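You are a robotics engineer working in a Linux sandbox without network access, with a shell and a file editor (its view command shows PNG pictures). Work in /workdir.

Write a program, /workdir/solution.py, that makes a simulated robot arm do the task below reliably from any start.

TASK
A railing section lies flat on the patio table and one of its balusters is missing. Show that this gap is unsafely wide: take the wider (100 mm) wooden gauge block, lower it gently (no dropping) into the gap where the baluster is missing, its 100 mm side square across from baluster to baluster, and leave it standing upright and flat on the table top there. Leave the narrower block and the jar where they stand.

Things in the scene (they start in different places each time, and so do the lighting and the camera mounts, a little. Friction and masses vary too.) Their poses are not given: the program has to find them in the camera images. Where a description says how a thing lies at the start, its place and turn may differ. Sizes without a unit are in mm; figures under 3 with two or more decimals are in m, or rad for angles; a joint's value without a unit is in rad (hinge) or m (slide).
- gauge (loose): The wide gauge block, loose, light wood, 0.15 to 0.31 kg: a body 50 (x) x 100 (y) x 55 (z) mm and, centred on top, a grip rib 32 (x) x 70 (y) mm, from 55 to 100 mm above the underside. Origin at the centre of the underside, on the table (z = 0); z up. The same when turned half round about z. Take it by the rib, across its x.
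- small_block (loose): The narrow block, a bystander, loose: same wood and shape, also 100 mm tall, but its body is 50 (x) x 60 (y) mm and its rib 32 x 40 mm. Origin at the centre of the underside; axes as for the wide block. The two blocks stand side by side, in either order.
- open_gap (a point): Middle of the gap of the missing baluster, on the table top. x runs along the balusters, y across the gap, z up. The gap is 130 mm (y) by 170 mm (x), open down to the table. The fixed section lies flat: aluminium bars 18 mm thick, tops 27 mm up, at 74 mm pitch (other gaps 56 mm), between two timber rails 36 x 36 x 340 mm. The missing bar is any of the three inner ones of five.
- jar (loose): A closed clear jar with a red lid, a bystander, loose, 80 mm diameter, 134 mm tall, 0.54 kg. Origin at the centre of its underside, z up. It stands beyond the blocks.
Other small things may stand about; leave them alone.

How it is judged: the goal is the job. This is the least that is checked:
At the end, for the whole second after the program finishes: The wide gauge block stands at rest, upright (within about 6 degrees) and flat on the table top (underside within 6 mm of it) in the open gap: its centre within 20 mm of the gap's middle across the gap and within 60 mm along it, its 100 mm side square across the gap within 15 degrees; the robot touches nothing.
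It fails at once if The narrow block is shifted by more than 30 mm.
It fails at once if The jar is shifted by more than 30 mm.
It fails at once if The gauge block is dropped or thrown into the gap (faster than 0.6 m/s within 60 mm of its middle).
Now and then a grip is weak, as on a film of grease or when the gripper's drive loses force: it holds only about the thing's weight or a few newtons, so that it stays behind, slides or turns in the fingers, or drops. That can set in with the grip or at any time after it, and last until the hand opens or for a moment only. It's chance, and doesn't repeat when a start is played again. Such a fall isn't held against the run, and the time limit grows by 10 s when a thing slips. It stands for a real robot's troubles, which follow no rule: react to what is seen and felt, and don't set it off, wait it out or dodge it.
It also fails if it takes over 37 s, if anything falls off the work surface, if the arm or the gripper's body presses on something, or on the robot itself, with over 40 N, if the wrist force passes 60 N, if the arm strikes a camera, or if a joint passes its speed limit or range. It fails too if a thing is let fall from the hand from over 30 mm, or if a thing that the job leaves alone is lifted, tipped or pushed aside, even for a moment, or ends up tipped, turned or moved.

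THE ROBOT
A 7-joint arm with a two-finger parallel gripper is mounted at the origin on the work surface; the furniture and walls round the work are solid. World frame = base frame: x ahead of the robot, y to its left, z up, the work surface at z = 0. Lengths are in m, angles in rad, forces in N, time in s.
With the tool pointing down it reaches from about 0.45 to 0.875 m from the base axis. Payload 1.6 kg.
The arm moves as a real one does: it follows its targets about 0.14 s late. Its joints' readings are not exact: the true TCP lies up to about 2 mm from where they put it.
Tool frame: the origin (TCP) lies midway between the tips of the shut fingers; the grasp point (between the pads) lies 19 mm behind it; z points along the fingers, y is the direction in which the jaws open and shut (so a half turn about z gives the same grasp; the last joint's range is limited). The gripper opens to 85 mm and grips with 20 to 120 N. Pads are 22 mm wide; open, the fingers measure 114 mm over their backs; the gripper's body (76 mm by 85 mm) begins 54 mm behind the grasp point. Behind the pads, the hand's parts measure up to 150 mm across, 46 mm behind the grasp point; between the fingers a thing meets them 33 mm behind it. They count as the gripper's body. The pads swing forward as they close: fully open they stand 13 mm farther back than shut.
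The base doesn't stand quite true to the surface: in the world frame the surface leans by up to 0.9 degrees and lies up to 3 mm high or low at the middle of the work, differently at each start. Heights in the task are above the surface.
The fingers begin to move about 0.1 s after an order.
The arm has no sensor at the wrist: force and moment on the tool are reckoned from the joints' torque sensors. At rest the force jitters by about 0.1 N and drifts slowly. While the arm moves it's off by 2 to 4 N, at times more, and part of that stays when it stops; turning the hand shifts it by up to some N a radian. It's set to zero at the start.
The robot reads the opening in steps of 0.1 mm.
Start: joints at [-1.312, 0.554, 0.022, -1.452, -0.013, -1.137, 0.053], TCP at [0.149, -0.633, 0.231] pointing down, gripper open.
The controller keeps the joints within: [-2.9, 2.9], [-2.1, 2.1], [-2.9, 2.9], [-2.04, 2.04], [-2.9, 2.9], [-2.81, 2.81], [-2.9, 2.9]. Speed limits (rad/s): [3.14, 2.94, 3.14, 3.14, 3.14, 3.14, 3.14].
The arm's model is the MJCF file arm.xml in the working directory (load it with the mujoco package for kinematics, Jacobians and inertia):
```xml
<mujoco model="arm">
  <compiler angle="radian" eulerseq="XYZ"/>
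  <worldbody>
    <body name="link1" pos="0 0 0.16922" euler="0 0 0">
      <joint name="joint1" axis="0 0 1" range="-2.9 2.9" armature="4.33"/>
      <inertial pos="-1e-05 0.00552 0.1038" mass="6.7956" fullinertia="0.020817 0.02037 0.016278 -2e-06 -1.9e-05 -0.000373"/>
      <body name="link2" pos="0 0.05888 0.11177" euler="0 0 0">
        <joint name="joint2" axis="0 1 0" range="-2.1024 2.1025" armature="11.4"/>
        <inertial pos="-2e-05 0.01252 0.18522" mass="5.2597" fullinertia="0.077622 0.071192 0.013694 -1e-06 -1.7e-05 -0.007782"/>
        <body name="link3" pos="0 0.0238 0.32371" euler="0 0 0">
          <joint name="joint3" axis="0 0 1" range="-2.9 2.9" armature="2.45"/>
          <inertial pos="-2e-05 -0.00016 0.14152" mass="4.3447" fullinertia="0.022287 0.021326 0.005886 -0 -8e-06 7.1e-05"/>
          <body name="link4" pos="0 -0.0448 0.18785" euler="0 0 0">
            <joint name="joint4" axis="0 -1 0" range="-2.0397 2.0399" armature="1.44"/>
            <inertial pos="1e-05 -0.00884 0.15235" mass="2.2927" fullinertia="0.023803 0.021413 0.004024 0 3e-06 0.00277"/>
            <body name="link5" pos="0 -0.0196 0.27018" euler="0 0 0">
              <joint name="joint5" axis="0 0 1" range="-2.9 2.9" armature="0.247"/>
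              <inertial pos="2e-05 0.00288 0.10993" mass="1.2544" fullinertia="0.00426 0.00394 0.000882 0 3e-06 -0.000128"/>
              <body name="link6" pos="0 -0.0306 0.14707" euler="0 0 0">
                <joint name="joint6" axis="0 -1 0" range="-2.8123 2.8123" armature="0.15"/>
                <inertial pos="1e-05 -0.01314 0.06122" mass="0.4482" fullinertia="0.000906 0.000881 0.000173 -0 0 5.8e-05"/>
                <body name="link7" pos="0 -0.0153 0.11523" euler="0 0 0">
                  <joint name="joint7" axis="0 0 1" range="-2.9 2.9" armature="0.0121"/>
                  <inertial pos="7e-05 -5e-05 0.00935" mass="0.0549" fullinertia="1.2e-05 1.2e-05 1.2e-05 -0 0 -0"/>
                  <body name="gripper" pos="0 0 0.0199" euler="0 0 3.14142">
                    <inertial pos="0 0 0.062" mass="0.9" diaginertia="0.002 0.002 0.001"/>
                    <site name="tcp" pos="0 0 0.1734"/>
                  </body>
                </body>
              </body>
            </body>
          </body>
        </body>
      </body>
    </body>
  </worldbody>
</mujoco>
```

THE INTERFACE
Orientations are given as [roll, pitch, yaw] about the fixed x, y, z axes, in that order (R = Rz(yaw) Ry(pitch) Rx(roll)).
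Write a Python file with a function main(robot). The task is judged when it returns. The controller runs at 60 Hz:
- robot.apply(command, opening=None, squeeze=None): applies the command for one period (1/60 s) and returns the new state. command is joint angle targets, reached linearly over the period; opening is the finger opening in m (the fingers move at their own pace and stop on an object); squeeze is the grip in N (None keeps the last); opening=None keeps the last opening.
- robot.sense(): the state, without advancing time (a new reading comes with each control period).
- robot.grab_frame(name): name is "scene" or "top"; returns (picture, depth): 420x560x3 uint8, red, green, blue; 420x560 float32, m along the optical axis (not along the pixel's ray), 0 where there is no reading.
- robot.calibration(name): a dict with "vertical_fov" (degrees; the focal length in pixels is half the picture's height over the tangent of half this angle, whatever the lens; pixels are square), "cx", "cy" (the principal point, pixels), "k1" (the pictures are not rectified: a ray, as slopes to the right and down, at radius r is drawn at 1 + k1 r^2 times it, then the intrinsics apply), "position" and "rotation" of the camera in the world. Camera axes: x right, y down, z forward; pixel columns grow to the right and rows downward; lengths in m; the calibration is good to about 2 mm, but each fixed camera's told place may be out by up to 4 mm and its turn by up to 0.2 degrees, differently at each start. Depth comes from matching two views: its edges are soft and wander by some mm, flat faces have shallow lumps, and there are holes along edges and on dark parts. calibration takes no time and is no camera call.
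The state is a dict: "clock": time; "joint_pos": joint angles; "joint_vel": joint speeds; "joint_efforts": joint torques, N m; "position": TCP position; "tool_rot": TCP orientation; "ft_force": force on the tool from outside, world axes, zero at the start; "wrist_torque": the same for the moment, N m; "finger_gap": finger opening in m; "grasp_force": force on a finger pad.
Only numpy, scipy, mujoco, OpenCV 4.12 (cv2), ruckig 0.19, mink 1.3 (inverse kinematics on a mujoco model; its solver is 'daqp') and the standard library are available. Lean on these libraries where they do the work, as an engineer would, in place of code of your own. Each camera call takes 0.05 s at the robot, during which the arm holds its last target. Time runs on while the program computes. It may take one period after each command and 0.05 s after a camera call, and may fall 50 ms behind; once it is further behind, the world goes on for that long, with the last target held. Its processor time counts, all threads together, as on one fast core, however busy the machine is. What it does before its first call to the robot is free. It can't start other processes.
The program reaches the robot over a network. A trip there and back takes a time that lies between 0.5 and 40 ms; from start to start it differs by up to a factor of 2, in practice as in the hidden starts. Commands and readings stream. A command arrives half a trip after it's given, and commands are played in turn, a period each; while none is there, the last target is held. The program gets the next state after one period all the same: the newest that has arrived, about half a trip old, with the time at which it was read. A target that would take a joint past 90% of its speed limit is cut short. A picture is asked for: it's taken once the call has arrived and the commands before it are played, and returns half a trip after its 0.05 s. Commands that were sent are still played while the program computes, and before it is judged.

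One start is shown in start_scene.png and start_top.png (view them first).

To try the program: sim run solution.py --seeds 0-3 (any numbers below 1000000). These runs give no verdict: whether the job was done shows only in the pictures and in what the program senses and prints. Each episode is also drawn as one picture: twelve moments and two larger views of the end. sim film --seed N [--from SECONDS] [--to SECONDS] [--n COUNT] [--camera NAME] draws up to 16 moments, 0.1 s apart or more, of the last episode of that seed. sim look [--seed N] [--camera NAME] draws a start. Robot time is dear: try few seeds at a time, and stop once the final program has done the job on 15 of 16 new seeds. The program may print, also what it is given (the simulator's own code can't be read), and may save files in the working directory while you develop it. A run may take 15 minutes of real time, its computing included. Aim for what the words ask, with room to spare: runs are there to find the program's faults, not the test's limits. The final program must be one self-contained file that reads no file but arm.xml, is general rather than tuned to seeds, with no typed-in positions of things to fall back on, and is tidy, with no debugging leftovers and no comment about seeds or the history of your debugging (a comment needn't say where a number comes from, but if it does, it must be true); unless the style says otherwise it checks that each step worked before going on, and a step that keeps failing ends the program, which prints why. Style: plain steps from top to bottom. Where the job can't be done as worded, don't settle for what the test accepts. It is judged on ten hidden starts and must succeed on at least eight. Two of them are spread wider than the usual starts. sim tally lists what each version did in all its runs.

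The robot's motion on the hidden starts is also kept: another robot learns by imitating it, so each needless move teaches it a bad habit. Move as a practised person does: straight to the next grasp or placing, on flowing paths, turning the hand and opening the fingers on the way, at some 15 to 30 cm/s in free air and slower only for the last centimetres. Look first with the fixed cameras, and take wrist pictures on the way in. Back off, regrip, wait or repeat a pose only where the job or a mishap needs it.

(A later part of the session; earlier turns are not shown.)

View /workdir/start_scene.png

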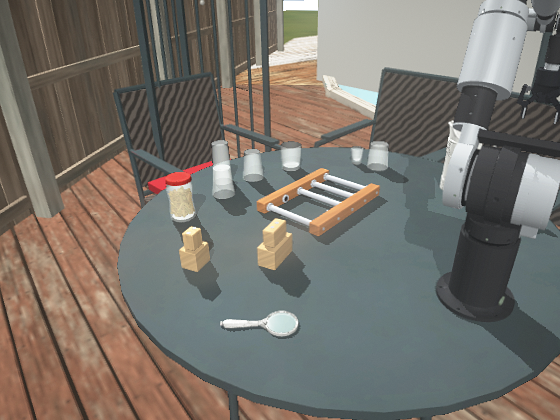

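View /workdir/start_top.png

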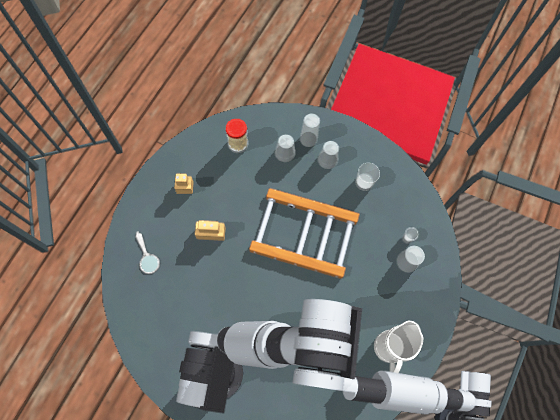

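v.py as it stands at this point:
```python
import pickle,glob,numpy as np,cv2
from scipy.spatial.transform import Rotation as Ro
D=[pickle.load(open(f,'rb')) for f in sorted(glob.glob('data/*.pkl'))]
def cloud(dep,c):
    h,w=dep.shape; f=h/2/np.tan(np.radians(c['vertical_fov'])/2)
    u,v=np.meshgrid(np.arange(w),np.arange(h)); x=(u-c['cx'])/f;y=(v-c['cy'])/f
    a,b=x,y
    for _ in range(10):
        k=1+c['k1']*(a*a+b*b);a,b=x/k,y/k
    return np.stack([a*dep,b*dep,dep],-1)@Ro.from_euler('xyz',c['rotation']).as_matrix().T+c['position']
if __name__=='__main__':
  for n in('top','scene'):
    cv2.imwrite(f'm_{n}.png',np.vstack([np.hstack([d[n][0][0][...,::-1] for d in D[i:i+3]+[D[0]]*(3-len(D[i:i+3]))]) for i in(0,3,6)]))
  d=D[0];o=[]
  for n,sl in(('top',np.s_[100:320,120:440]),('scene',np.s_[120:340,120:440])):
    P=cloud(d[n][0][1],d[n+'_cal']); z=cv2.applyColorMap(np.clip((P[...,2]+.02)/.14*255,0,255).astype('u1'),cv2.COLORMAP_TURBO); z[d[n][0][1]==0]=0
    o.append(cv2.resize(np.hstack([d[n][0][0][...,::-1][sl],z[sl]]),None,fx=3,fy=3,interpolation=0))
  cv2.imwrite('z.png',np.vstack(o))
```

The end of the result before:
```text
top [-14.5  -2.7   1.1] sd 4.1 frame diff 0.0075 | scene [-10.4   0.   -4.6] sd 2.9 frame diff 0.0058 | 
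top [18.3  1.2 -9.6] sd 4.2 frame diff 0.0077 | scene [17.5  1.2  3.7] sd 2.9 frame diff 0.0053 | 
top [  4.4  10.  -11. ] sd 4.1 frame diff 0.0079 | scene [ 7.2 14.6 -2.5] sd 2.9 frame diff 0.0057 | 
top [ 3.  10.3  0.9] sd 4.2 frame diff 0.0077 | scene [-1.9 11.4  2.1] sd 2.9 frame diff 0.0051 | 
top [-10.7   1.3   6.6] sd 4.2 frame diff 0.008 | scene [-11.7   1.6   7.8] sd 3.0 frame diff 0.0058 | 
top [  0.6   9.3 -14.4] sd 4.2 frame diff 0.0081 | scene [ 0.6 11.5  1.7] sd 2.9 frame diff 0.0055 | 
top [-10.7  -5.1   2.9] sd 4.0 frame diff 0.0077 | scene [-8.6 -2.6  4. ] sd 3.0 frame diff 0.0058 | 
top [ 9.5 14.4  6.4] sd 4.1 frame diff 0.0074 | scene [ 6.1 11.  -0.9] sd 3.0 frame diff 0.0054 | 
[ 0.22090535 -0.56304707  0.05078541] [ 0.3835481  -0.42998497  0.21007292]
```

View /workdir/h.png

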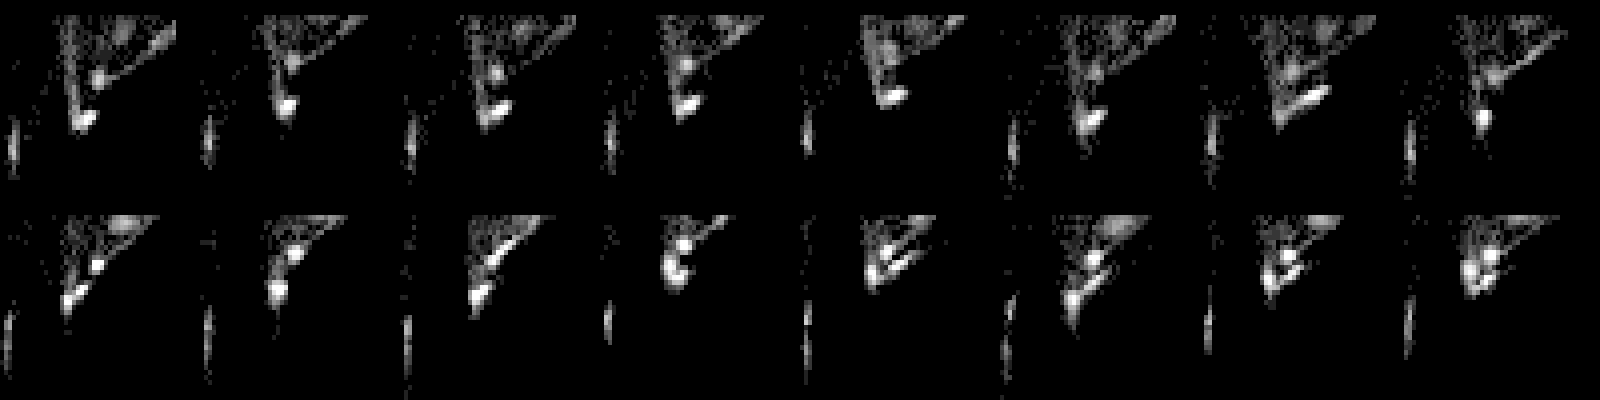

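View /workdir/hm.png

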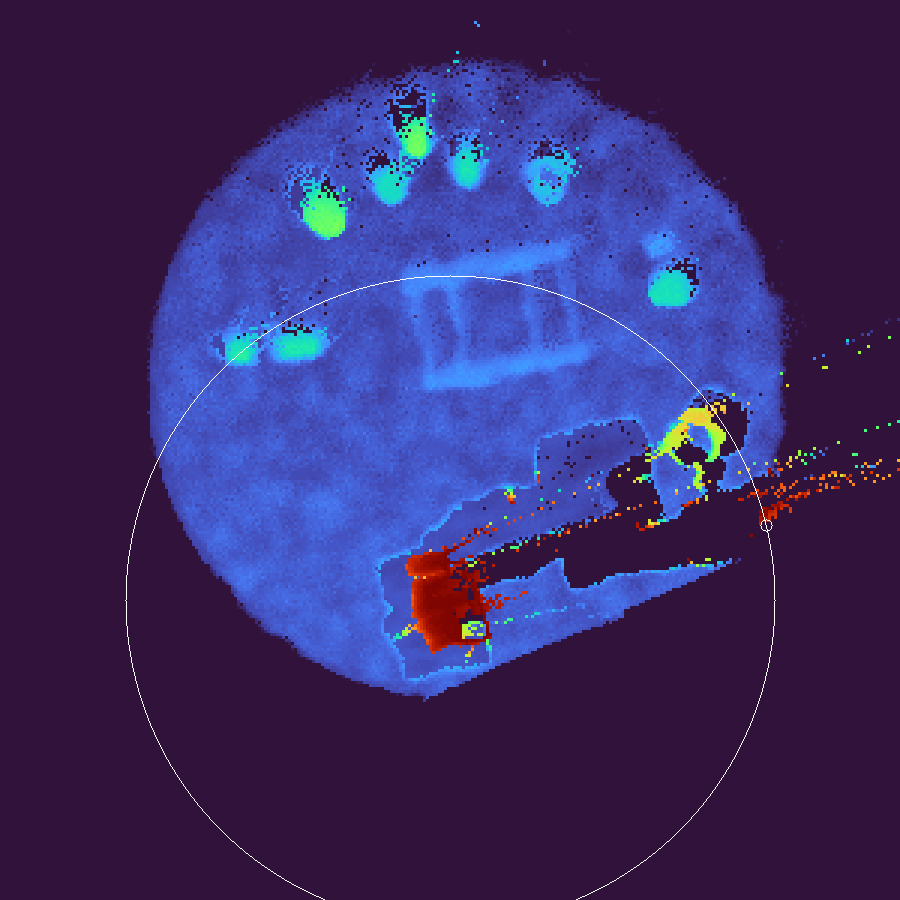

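```bash
cd /workdir; cat > solution.py <<'E'
"""Stand the wide gauge block in the gap of the railing's missing baluster.

Poses are 4x4 matrices in the table frame: the world frame, turned so that the table top is z = 0.
Depth gives the table's lean, first guesses and clearances; colour outlines give the exact poses.
"""
import itertools

import cv2
import mink
import mujoco
import numpy as np
from scipy import ndimage
from scipy.optimize import least_squares
from scipy.spatial import ConvexHull
from scipy.spatial.transform import Rotation

# Shapes, as lists of boxes (centre, half sizes).
GAUGE = np.array([[[0, 0, .0275], [.025, .050, .0275]], [[0, 0, .0775], [.016, .035, .0225]]])
NARROW = np.array([[[0, 0, .0275], [.025, .030, .0275]], [[0, 0, .0775], [.016, .020, .0225]]])
RAILS = np.array([[[x, 0, .018], [.018, .170, .018]] for x in (-.103, .103)])
RAIL_TOP, BAR_HEIGHT, BAR_PITCH = .036, .018, .074
CORNERS = np.array(list(itertools.product((-1, 1), repeat=3)))

DT = 1 / 60
SPEED, ACCELERATION, TURN_RATE = .28, .8, 1.5
TOUCH_SPEED, TOUCH_FORCE = .02, 6.
SQUEEZE = 45.
CLEARANCE = .04     # kept above things on the way
HOVER = .045        # the gauge's height where it is lined up with the gap
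CELL = .005         # of the height map, which spans 1.25 m each way from the base
WARM = 20           # red minus blue: wood is above this; table, bars and robot are below
TRIES = 4


class Failure(Exception):
    """A step that cannot be done."""


# ---------------------------------------------------------------- geometry

def pose(position=(0, 0, 0), turn=(0, 0, 0)):
    """Pose from a position and a rotation vector."""
    result = np.eye(4)
    result[:3, :3] = cv2.Rodrigues(np.array(turn, float))[0]
    result[:3, 3] = position
    return result


def pose_from_angles(position, angles):
    return pose(position, Rotation.from_euler('xyz', angles).as_rotvec())


def transform(frame, points):
    return points @ frame[:3, :3].T + frame[:3, 3]


def raised(frame, height):
    return pose((0, 0, height)) @ frame


def tilt(frame):
    return np.arccos(np.clip(frame[2, 2], -1, 1))


def distance_to(shape, frame, points):
    """Signed distance from points to a shape's surface."""
    beyond = np.abs(transform(np.linalg.inv(frame), points)[:, None] - shape[:, 0]) - shape[:, 1]
    return (np.linalg.norm(np.maximum(beyond, 0), axis=2) + np.minimum(beyond.max(2), 0)).min(1)


def lattice(shape, step):
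    """Points that fill a shape."""
    boxes = [np.meshgrid(*[np.linspace(c - h, c + h, int(2 * h / step) + 2) for c, h in box.T]) for box in shape]
    return np.vstack([np.stack(box, -1).reshape(-1, 3) for box in boxes])


def cell_of(points):
    return tuple(np.clip(np.round((points[..., k] + 1.25) / CELL).astype(int), 0, 499) for k in (0, 1))


# ---------------------------------------------------------------- seeing

class Camera:
    """A fixed camera and its latest picture."""

    def __init__(self, robot, name):
        told = robot.calibration(name)
        self.robot, self.name = robot, name
        self.pose = pose_from_angles(told['position'], told['rotation'])
        self.depth_scale = 1.
        self.snap()
        rows, columns = self.depth.shape
        self.focal = rows / 2 / np.tan(np.radians(told['vertical_fov']) / 2)
        self.centre, self.k1 = np.array([told['cx'], told['cy']]), told['k1']
        drawn = ((np.dstack(np.meshgrid(range(columns), range(rows))) - self.centre) / self.focal).astype('f4')
        drawn_r2, shrink = (drawn ** 2).sum(2), 1.
        for _ in range(5):
            shrink = 1 / (1 + self.k1 * drawn_r2 * shrink ** 2)
        self.rays = np.dstack([drawn * shrink[..., None], np.ones_like(shrink)])

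    def snap(self):
        self.picture, self.depth = self.robot.grab_frame(self.name)
        self.warmth = self.picture[..., 0].astype('f4') - self.picture[..., 2]

    def points(self, mask):
        mask = mask & (self.depth > 0)
        return transform(self.pose, self.rays[mask] * (self.depth[mask] * self.depth_scale)[:, None])

    def wood_points(self):
        """Points of wood colour on or just above the table."""
        red, green, blue = self.picture.astype('f4').transpose(2, 0, 1)
        points = self.points((self.warmth > .25 * red + 10) & (green - blue > .25 * self.warmth))
        return points[(points[:, 2] > -.02) & (points[:, 2] < .16) & (np.hypot(*points[:, :2].T) < 1.)]

    def project(self, points, frame=None):
        frame = self.pose if frame is None else frame
        local = (points - frame[:3, 3]) @ frame[:3, :3]
        slopes = local[:, :2] / local[:, 2:]
        return slopes * (1 + self.k1 * (slopes ** 2).sum(1, keepdims=True)) * self.focal + self.centre

    def outline(self, shape, frame):
        """Points on a shape's silhouette (in the shape's frame) and their outward normals in the picture."""
        boxes = [centre + CORNERS * half for centre, half in shape]
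        drawn = [self.project(transform(frame, box)).astype('f4') for box in boxes]
        hulls = [cv2.convexHull(corners, returnPoints=False)[:, 0] for corners in drawn]
        points, normals = [], []
        for this, other in ((0, 1), (1, 0)):
            for a, b in zip(hulls[this], np.roll(hulls[this], -1)):
                side = drawn[this][b] - drawn[this][a]
                length = np.hypot(*side)
                count = int(length / 3)
                for share in (np.arange(count) + 1) / (count + 1):
                    pixel = (drawn[this][a] + share * side).tolist()
                    if cv2.pointPolygonTest(drawn[other][hulls[other]], pixel, True) < -1:
                        points.append(boxes[this][a] + share * (boxes[this][b] - boxes[this][a]))
                        normals.append((side[1] / length, -side[0] / length))
        return np.array(points), np.array(normals)

    def match_outline(self, shape, frame, reach):
        """Look across the silhouette, up to reach pixels each way, for the edge where wood ends.

        Returns the silhouette's points that found an edge, their normals, the edges' pixels,
        and the share of the silhouette that lies on an edge.
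        """
        points, normals = self.outline(shape, frame)
        pixels = self.project(transform(frame, points))
        steps = np.arange(-reach - 2, reach + 2.1, .5)
        across = (pixels[:, None] + steps[:, None] * normals[:, None]).astype('f4')
        warmth = cv2.remap(self.warmth, across, None, cv2.INTER_LINEAR)
        ends = (warmth[:, 4:-4] > WARM) & (warmth[:, 5:-3] <= WARM)
        nearest = np.where(ends, np.abs(steps[4:-4]), np.inf).argmin(1) + 4
        window = np.take_along_axis(warmth, nearest[:, None] + np.arange(-3, 4), 1)
        contrast = window[:, 0] - window[:, -1]
        filled = np.clip((window - window[:, -1:]) / np.maximum(contrast, 1)[:, None], 0, 1)
        offsets = steps[nearest - 3] + .5 * (filled.sum(1) - .5)
        found = ends.any(1) & (contrast > WARM)
        edges = pixels + offsets[:, None] * normals
        return points[found], normals[found], edges[found], np.mean(found & (np.abs(offsets) < 1.2))


ON_TABLE = np.array([.05, .05, 0, 0, 0, 1.])       # how far a fit may shift and turn a thing, in its own axes
ANY_WAY = np.array([.05, .05, .05, 1., 1., 1.])


def fit_outlines(cameras, things, freedom, reaches=(6, 3, 2), adjust_cameras=False):
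    """Fit things, given as (shape, guess), to the pictures. Returns their poses and their scores per camera."""
    camera_freedom = np.repeat([.003, np.radians(.1)], 3) * adjust_cameras
    scale = np.array([freedom] * len(things) + [camera_freedom] * len(cameras))
    starts = [guess for _, guess in things] + [camera.pose for camera in cameras]

    def frames_at(values):
        steps = np.zeros(scale.shape)
        steps[scale > 0] = values * scale[scale > 0]
        return [start @ pose(step[:3], step[3:]) for start, step in zip(starts, steps)]

    def errors(values):
        frames = frames_at(values)
        misses = np.concatenate([
            ((cameras[c].project(transform(frames[t], points), frames[len(things) + c]) - edges) * normals).sum(1)
            for (t, c), (points, normals, edges, _) in matches.items()])
        return np.r_[misses / (1 + (misses / reach * 3) ** 2) ** .25, values]

    values = np.zeros(np.count_nonzero(scale))
    for reach in reaches:
        matches = {(t, c): camera.match_outline(things[t][0], frame, reach)
                   for t, frame in enumerate(frames_at(values)[:len(things)]) for c, camera in enumerate(cameras)}
        values = least_squares(errors, values, max_nfev=3).x
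    frames = frames_at(values)
    for camera, frame in zip(cameras, frames[len(things):]):
        camera.pose = frame
    scores = [[camera.match_outline(shape, frame, 2)[3] for camera in cameras] for (shape, _), frame in zip(things, frames)]
    return frames[:len(things)], np.array(scores)


def find_table(cameras):
    """The table frame in the world; the cameras are moved into it."""
    middle = np.median(cameras[0].wood_points()[:, :2], axis=0)
    planes = []
    for camera in cameras:
        sparse = np.zeros(camera.depth.shape, bool)
        sparse[::3, ::3] = True
        points = camera.points(sparse)
        points = points[np.hypot(*(points[:, :2] - middle).T) < .45]
        terms, plane = np.c_[points[:, :2] - middle, np.ones(len(points))], np.zeros(3)
        for band in (.04, .015, .01, .008):
            near = np.abs(terms @ plane - points[:, 2]) < band
            plane = np.linalg.lstsq(terms[near], points[near, 2], rcond=None)[0]
        if near.sum() < 500:
            raise Failure(f'the {camera.name} camera does not show the table')
        # The surface's height is known better than depth measures it, so it sets the depth's scale.
        camera.depth_scale = camera.pose[2, 3] / (camera.pose[2, 3] - plane[2])
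        planes.append(plane)
    slope_x, slope_y, _ = np.mean(planes, axis=0)
    table = pose((*middle, 0), (slope_y, -slope_x, 0)) @ pose((*-middle, 0))
    for camera in cameras:
        camera.pose = np.linalg.inv(table) @ camera.pose
    return table


def guess_railing(wood):
    """Two parallel strips of low wood, a rail spacing apart."""
    low = wood[wood[:, 2] < .055]
    bins, best = np.arange(-1.2, 1.2, .004), (0, 0, 0)
    comb = np.abs(np.abs(np.arange(-31, 32) * .004) - .103) < .018
    for yaw in np.radians(np.arange(-90, 90, 1.5)):
        votes = np.convolve(np.histogram(low[:, :2] @ (np.cos(yaw), np.sin(yaw)), bins)[0], comb, 'same')
        best = max(best, (votes.max(), yaw, bins[votes.argmax()] + .002))
    count, yaw, across = best
    if count < 300:
        raise Failure('the railing is not in view')
    frame = pose(turn=(0, 0, yaw)) @ pose((across, 0, 0))
    local = transform(np.linalg.inv(frame), low)
    votes = [np.histogram(local[np.abs(local[:, 0] - x) < .02, 1], bins)[0] for x in RAILS[:, 0, 0]]
    length = np.ones(85)
    covered = np.convolve(np.sqrt(votes[0]) + np.sqrt(votes[1]), length, 'same')
    return frame @ pose((0, bins[covered.argmax()] + .002, 0))


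def clusters(points, least):
    """Groups of at least so many points that adjoin when seen from above, the largest first."""
    grid = np.zeros((500, 500), 'u1')
    grid[cell_of(points)] = 1
    labels = cv2.connectedComponents(cv2.dilate(grid, np.ones((2, 2))))[1][cell_of(points)]
    groups = [points[labels == label] for label in np.flatnonzero(np.bincount(labels) >= least)]
    return sorted(groups, key=len, reverse=True)


def guess_block(top, shape, wood):
    """Try a block's shape on every piece of wood as tall as a rib, and keep the best fit."""
    best_score, best = 0, None
    for rib in clusters(wood[wood[:, 2] > .075], 25)[:4]:
        middle = rib[:, :2].mean(0)
        guesses = [pose((*middle, 0), (0, 0, yaw)) for yaw in np.arange(12) * np.pi / 12]
        guesses.sort(key=lambda guess: -top.match_outline(shape, guess, 2)[3])
        for guess in guesses[:3]:
            (frame,), scores = fit_outlines([top], [(shape, guess)], ON_TABLE, (5, 3))
            if scores[0, 0] > best_score:
                best_score, best = scores[0, 0], frame
    if best_score < .6:
        raise Failure('a block is not in view')
    return best


def find_gap(cameras, railing):
    """The inner baluster's place that is dark where the others are bright."""
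    brightness = np.zeros(3)
    for camera, bar in itertools.product(cameras, range(3)):
        axis = np.linspace((-.06, (bar - 1) * BAR_PITCH, BAR_HEIGHT), (.06, (bar - 1) * BAR_PITCH, BAR_HEIGHT), 25)
        columns, rows = camera.project(transform(railing, axis)).T
        brightness[bar] += np.median(ndimage.map_coordinates(camera.picture[..., 0], (rows, columns), order=1))
    darkest, next_darkest, _ = np.argsort(brightness)
    if brightness[darkest] > .8 * brightness[next_darkest]:
        raise Failure('no baluster is clearly missing')
    return railing @ pose((0, (darkest - 1) * BAR_PITCH, 0))


def map_heights(top, gauge, narrow, hand):
    """Heights of all that stands about but the gauge and the robot, widened by a margin."""
    rows_z = top.rays @ top.pose[2, :3].astype('f4') * top.depth * top.depth_scale + top.pose[2, 3]
    near_arm = cv2.dilate(((rows_z > .35) & (top.depth > 0)).astype('u1'), np.ones((13, 13)))
    points = top.points((rows_z > RAIL_TOP + .02) & (near_arm == 0))
    points = points[(distance_to(GAUGE, gauge, points) > .025) & (distance_to(NARROW, narrow, points) > .02)]
    points = points[(np.hypot(*(points[:, :2] - hand[:2, 3]).T) > .09) | (points[:, 2] < hand[2, 3])]
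    points = np.vstack(clusters(points, 10) + [transform(narrow, lattice(NARROW, CELL))])
    heights = np.full((500, 500), RAIL_TOP, 'f4')
    np.maximum.at(heights, cell_of(points), points[:, 2])
    return cv2.dilate(heights, cv2.getStructuringElement(cv2.MORPH_ELLIPSE, (9, 9)))


def survey(top, scene):
    """Poses of the gauge, the narrow block and the railing. Both cameras are brought to agree on them."""
    wood = top.wood_points()
    railing = guess_railing(wood)
    gauge = guess_block(top, GAUGE, wood)
    narrow = guess_block(top, NARROW, wood[distance_to(GAUGE, gauge, wood) > .015])
    things = [(GAUGE, gauge), (NARROW, narrow), (RAILS, railing)]
    frames, scores = fit_outlines([top, scene], things, ON_TABLE, (8, 4, 2), adjust_cameras=True)
    if scores.max(1).min() < .55:
        raise Failure(f'the blocks and the railing do not match the pictures (scores {scores.round(2).tolist()})')
    return frames
E
cat > t.py <<'E'
from v import D
import solution as S, numpy as np, cv2, time
class R:
    def __init__(s,d): s.d=d
    def calibration(s,n): return s.d[n+'_cal']
    def grab_frame(s,n): return s.d[n][0]
tiles=[];corr=[]
for d in D:
    t=time.process_time();r=R(d);cams=[S.Camera(r,n) for n in('top','scene')]
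    T=S.find_table(cams);p0=[c.pose.copy() for c in cams];t1=time.process_time()
    g,n,rl=S.survey(*cams);gap=S.find_gap(cams,rl);t2=time.process_time()
    H=S.map_heights(cams[0],g,n,S.pose(d['s']['position']))
    f=lambda F:np.r_[F[:2,3],np.degrees(np.arctan2(F[1,0],F[0,0]))].round(3)
    print(f(g),f(n),f(gap),'t',np.round([t1-t,t2-t1,time.process_time()-t2],2),'Hmax',H[280:330,120:180].max())
    print('  ',[[round(c.match_outline(s,F,2)[3],2).item() for c in cams] for s,F in((S.GAUGE,g),(S.NARROW,n),(S.RAILS,rl))],end=' ')
    cc=[]
    for c,p in zip(cams,p0):
        pt=gap[None,:3,3];cc+=list((c.project(pt)-c.project(pt,p))[0])
    print(np.round(cc,2));corr.append(cc)
    row=[]
    for c in cams:
        im=cv2.resize(c.picture[...,::-1],None,fx=3,fy=3,interpolation=1)
        for s,F in((S.GAUGE,g),(S.NARROW,n),(S.RAILS,rl),(S.GAUGE,gap)):
            for p in c.project(S.transform(F,c.outline(s,F)[0])): cv2.circle(im,tuple(np.round(p*3+1).astype(int).tolist()),1,(255,0,255),-1)
        u,v=(c.project(((g+gap+n+rl)/4)[None,:3,3])[0]*3).astype(int);row.append(im[v-230:v+200,u-380:u+400])
    tiles.append(np.hstack(row))
print(np.mean(corr,0),np.std(corr,0))
cv2.imwrite('o.png',np.vstack(tiles[:8:2]))
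E
OMP_NUM_THREADS=1 OPENBLAS_NUM_THREADS=1 python t.py
```

View /workdir/o.png

```text
[ 0.516  0.3   13.43 ] [ 0.504  0.417 13.732] [ 0.571 -0.095 10.367] t [0.04 0.16 0.01] Hmax 0.20960337
   [[1.0, 0.98], [1.0, 1.0], [0.87, 0.87]] [-2.26  0.84 -0.08  1.02]
Traceback (most recent call last):
  File "/workdir/t.py", line 11, in <module>
    g,n,rl=S.survey(*cams);gap=S.find_gap(cams,rl);t2=time.process_time()
           ~~~~~~~~^^^^^^^
  File "/workdir/solution.py", line 295, in survey
    narrow = guess_block(top, NARROW, wood[distance_to(GAUGE, gauge, wood) > .015])
  File "/workdir/solution.py", line 260, in guess_block
    raise Failure('a block is not in view')
solution.Failure: a block is not in view
```

```text
The path /workdir/o.png does not exist. Please provide a valid path.
```

```bash
cd /workdir; cat > t2.py <<'E'
exec(open('t.py').read().split('tiles=')[0])
for d in D:
    r=R(d);cams=[S.Camera(r,n) for n in('top','scene')];S.find_table(cams);w=cams[0].wood_points()
    for h in(.05,.06,.075): print(h,[(len(c),c.mean(0).round(2).tolist()) for c in S.clusters(w[w[:,2]>h],5)])
E
python t2.py
```

```text
0.05 [(319, [0.5, 0.3, 0.08]), (169, [0.49, 0.41, 0.08]), (141, [0.74, 0.23, 0.09])]
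0.06 [(253, [0.5, 0.3, 0.08]), (130, [0.49, 0.42, 0.08]), (129, [0.74, 0.23, 0.1])]
0.075 [(177, [0.5, 0.3, 0.09]), (98, [0.74, 0.23, 0.11]), (75, [0.49, 0.42, 0.09])]
0.05 [(207, [0.46, 0.23, 0.08]), (46, [0.59, 0.35, 0.08])]
0.06 [(177, [0.46, 0.23, 0.08]), (40, [0.59, 0.35, 0.08])]
0.075 [(123, [0.46, 0.23, 0.09]), (23, [0.59, 0.34, 0.09])]
0.05 [(173, [0.57, 0.2, 0.07]), (84, [0.72, 0.26, 0.09]), (66, [0.51, 0.41, 0.07]), (22, [0.55, 0.41, 0.07])]
0.06 [(126, [0.57, 0.2, 0.08]), (73, [0.72, 0.26, 0.09]), (28, [0.51, 0.4, 0.07]), (16, [0.55, 0.41, 0.08]), (15, [0.53, 0.43, 0.08])]
0.075 [(74, [0.57, 0.21, 0.09]), (60, [0.72, 0.26, 0.1]), (12, [0.54, 0.41, 0.09]), (9, [0.53, 0.43, 0.08])]
0.05 [(271, [0.58, 0.2, 0.08]), (170, [0.46, 0.37, 0.08]), (16, [0.77, 0.29, 0.09])]
0.06 [(214, [0.58, 0.2, 0.08]), (145, [0.46, 0.38, 0.08]), (9, [0.78, 0.27, 0.09]), (6, [0.76, 0.31, 0.09])]
0.075 [(146, [0.58, 0.21, 0.09]), (95, [0.46, 0.38, 0.09]), (7, [0.78, 0.27, 0.1])]
0.05 [(192, [0.46, 0.36, 0.07]), (134, [0.51, 0.24, 0.08]), (46, [0.7, 0.31, 0.09])]
0.06 [(156, [0.46, 0.37, 0.08]), (105, [0.51, 0.24, 0.08]), (41, [0.7, 0.31, 0.09])]
0.075 [(90, [0.46, 0.37, 0.09]), (69, [0.51, 0.24, 0.09]), (29, [0.7, 0.32, 0.1])]
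0.05 [(154, [0.47, 0.31, 0.07]), (116, [0.49, 0.19, 0.08]), (69, [0.74, 0.28, 0.08])]
0.06 [(129, [0.47, 0.31, 0.08]), (101, [0.49, 0.19, 0.08]), (55, [0.73, 0.28, 0.09])]
0.075 [(69, [0.49, 0.19, 0.09]), (61, [0.47, 0.31, 0.09]), (37, [0.73, 0.28, 0.09])]
0.05 [(123, [0.54, 0.35, 0.07]), (118, [0.57, 0.13, 0.07]), (81, [0.76, 0.29, 0.08])]
0.06 [(94, [0.57, 0.13, 0.08]), (93, [0.54, 0.35, 0.08]), (66, [0.76, 0.29, 0.09])]
0.075 [(56, [0.55, 0.35, 0.08]), (46, [0.57, 0.13, 0.08]), (43, [0.76, 0.29, 0.1])]
0.05 [(246, [0.58, 0.15, 0.07]), (143, [0.56, 0.34, 0.07]), (28, [0.35, -0.2, 0.08])]
0.06 [(185, [0.59, 0.15, 0.08]), (113, [0.56, 0.34, 0.08]), (23, [0.35, -0.2, 0.09])]
0.075 [(127, [0.58, 0.15, 0.09]), (70, [0.56, 0.34, 0.09]), (13, [0.35, -0.2, 0.1])]
```

```bash
cd /workdir; cat > t2.py <<'E'
exec(open('t.py').read().split('tiles=')[0])
o=[]
for d in D:
    r=R(d);c=S.Camera(r,'top');u,v=c.project(np.array([[.53,.28,.08]]))[0].astype(int)
    im=c.picture[v-35:v+35,u-60:u+60];w=c.warmth[v-35:v+35,u-60:u+60]
    o.append(cv2.resize(np.hstack([im[...,::-1],cv2.applyColorMap(np.clip(w*1.5+50,0,255).astype('u1'),cv2.COLORMAP_TURBO)]),None,fx=4,fy=4,interpolation=0))
    k=(im[...,1]>225)&(im[...,0]>235)
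    print(np.percentile(w[k],[5,25,50,95]) if k.any() else None, np.median(w))
cv2.imwrite('o.png',np.hstack([np.vstack(o[:4]),np.vstack(o[4:8])]))
E
python t2.py
```

View /workdir/o.png

```text
[  5.  85.  94. 112.] -16.0
[-2. 56. 67. 95.] -25.0
[ -3.   0.  61. 101.] -21.0
[ 0.    0.   72.   96.25] -23.0
[-5.  0. 69. 90.] -23.0
[ 18.1  63.   74.  103. ] -19.0
[14. 54. 61. 91.] -27.0
[ -2.  86. 100. 112.] -24.0
```

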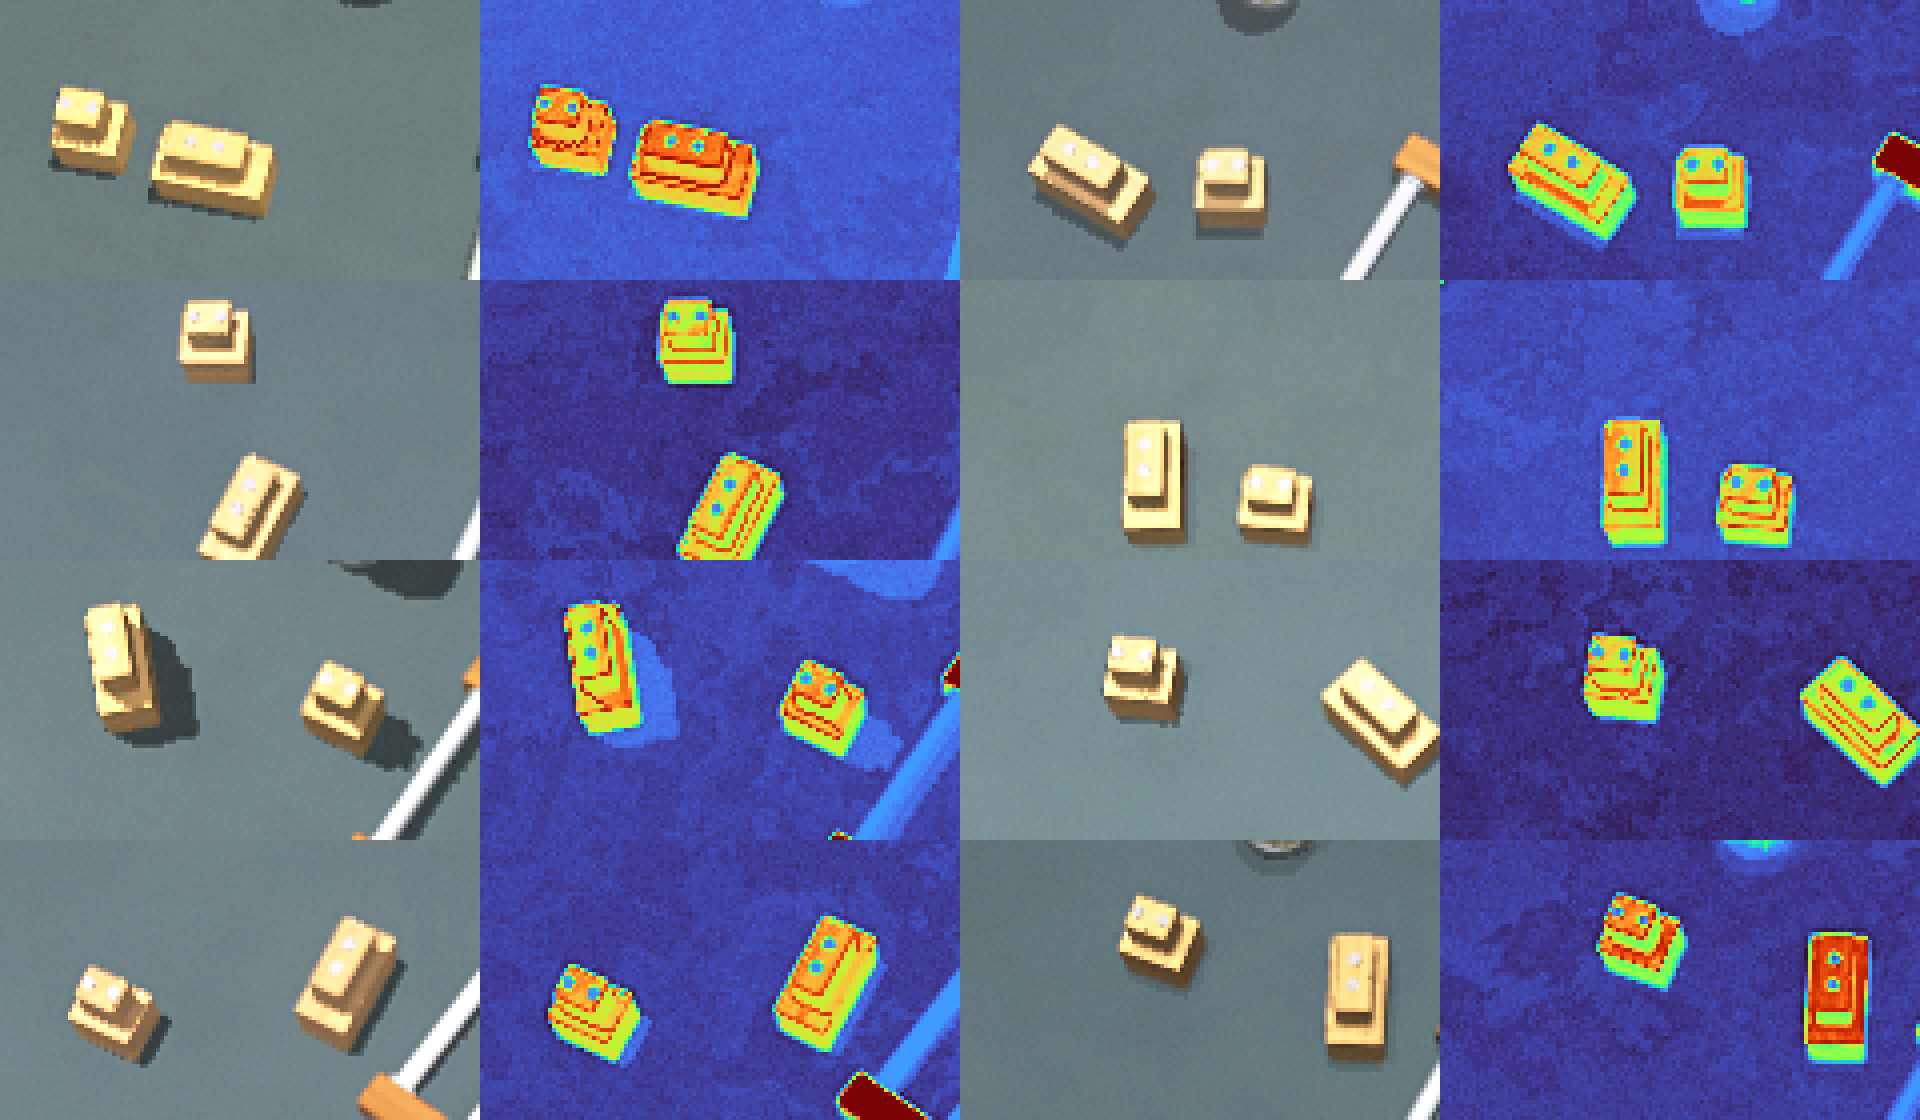

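```bash
cd /workdir; python - <<'E'
s=open('solution.py').read()
s=s.replace("""        red, green, blue = self.picture.astype('f4').transpose(2, 0, 1)
        points = self.points((self.warmth > .25 * red + 10) & (green - blue > .25 * self.warmth))
""","""        yellowness = self.picture[..., 1].astype('f4') - self.picture[..., 2]
        points = self.points((self.warmth > WARM + 10) & (yellowness > .25 * self.warmth))
""")
s=s.replace("clusters(wood[wood[:, 2] > .075], 25)[:4]","clusters(wood[wood[:, 2] > .065], 15)[:5]")
open('solution.py','w').write(s)
E
OMP_NUM_THREADS=1 OPENBLAS_NUM_THREADS=1 python t.py
```

View /workdir/o.png

```text
[ 0.516  0.3   13.464] [ 0.504  0.417 13.811] [ 0.571 -0.095 10.379] t [0.03 0.17 0.01] Hmax 0.20946112
   [[1.0, 0.98], [1.0, 1.0], [0.87, 0.87]] [-2.24  0.86 -0.11  1.05]
[ 0.473  0.245 88.907] [ 0.608  0.353 29.2  ] [ 0.588 -0.011  2.233] t [0.04 0.15 0.01] Hmax 0.21141726
   [[1.0, 1.0], [1.0, 0.91], [0.74, 0.88]] [-0.61  1.19 -0.55  1.5 ]
[  0.529   0.41  124.897] [ 0.573  0.207 -4.632] [ 0.542  0.039 -9.268] t [0.04 0.15 0.01] Hmax 0.21683015
   [[1.0, 0.94], [1.0, 0.71], [0.88, 0.42]] [-0.08 -0.32  0.24  1.62]
[ 0.583  0.203 87.253] [ 0.469  0.379 -2.95 ] [  0.558  -0.116 -11.149] t [0.02 0.15 0.01] Hmax 0.21219857
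   [[1.0, 0.92], [1.0, 0.98], [0.88, 0.87]] [-1.28 -0.58  1.02  1.37]
[  0.472   0.365 176.53 ] [ 0.522  0.249 28.141] [ 0.521  0.038 -2.794] t [0.03 0.14 0.01] Hmax 0.21959315
   [[1.0, 0.9], [1.0, 0.67], [0.86, 0.87]] [-1.39  0.75 -0.16 -0.44]
[  0.485   0.312 114.873] [ 0.505  0.199 23.227] [ 0.66  -0.216 -4.622] t [0.03 0.15 0.01] Hmax 0.21180917
   [[1.0, 0.92], [1.0, 0.88], [0.44, 0.88]] [-1.56  1.37 -0.5   1.47]
[5.95000e-01 1.38000e-01 1.58211e+02] [ 0.55   0.353 17.092] [ 0.525 -0.129 -9.506] t [0.02 0.15 0.01] Hmax 0.21603581
   [[1.0, 0.93], [1.0, 0.95], [0.73, 0.87]] [-1.46  1.19 -0.29 -0.23]
[  0.583   0.157 109.167] [ 0.566  0.341 -0.728] [ 4.830e-01 -6.000e-03 -6.234e+00] t [0.03 0.18 0.01] Hmax 0.20814021
   [[1.0, 0.93], [1.0, 0.89], [0.82, 0.8]] [-0.74 -0.6   0.65  1.2 ]
[-1.17108079  0.48278655  0.03917499  0.94158291] [0.62561971 0.78655206 0.52201358 0.75896237]
```

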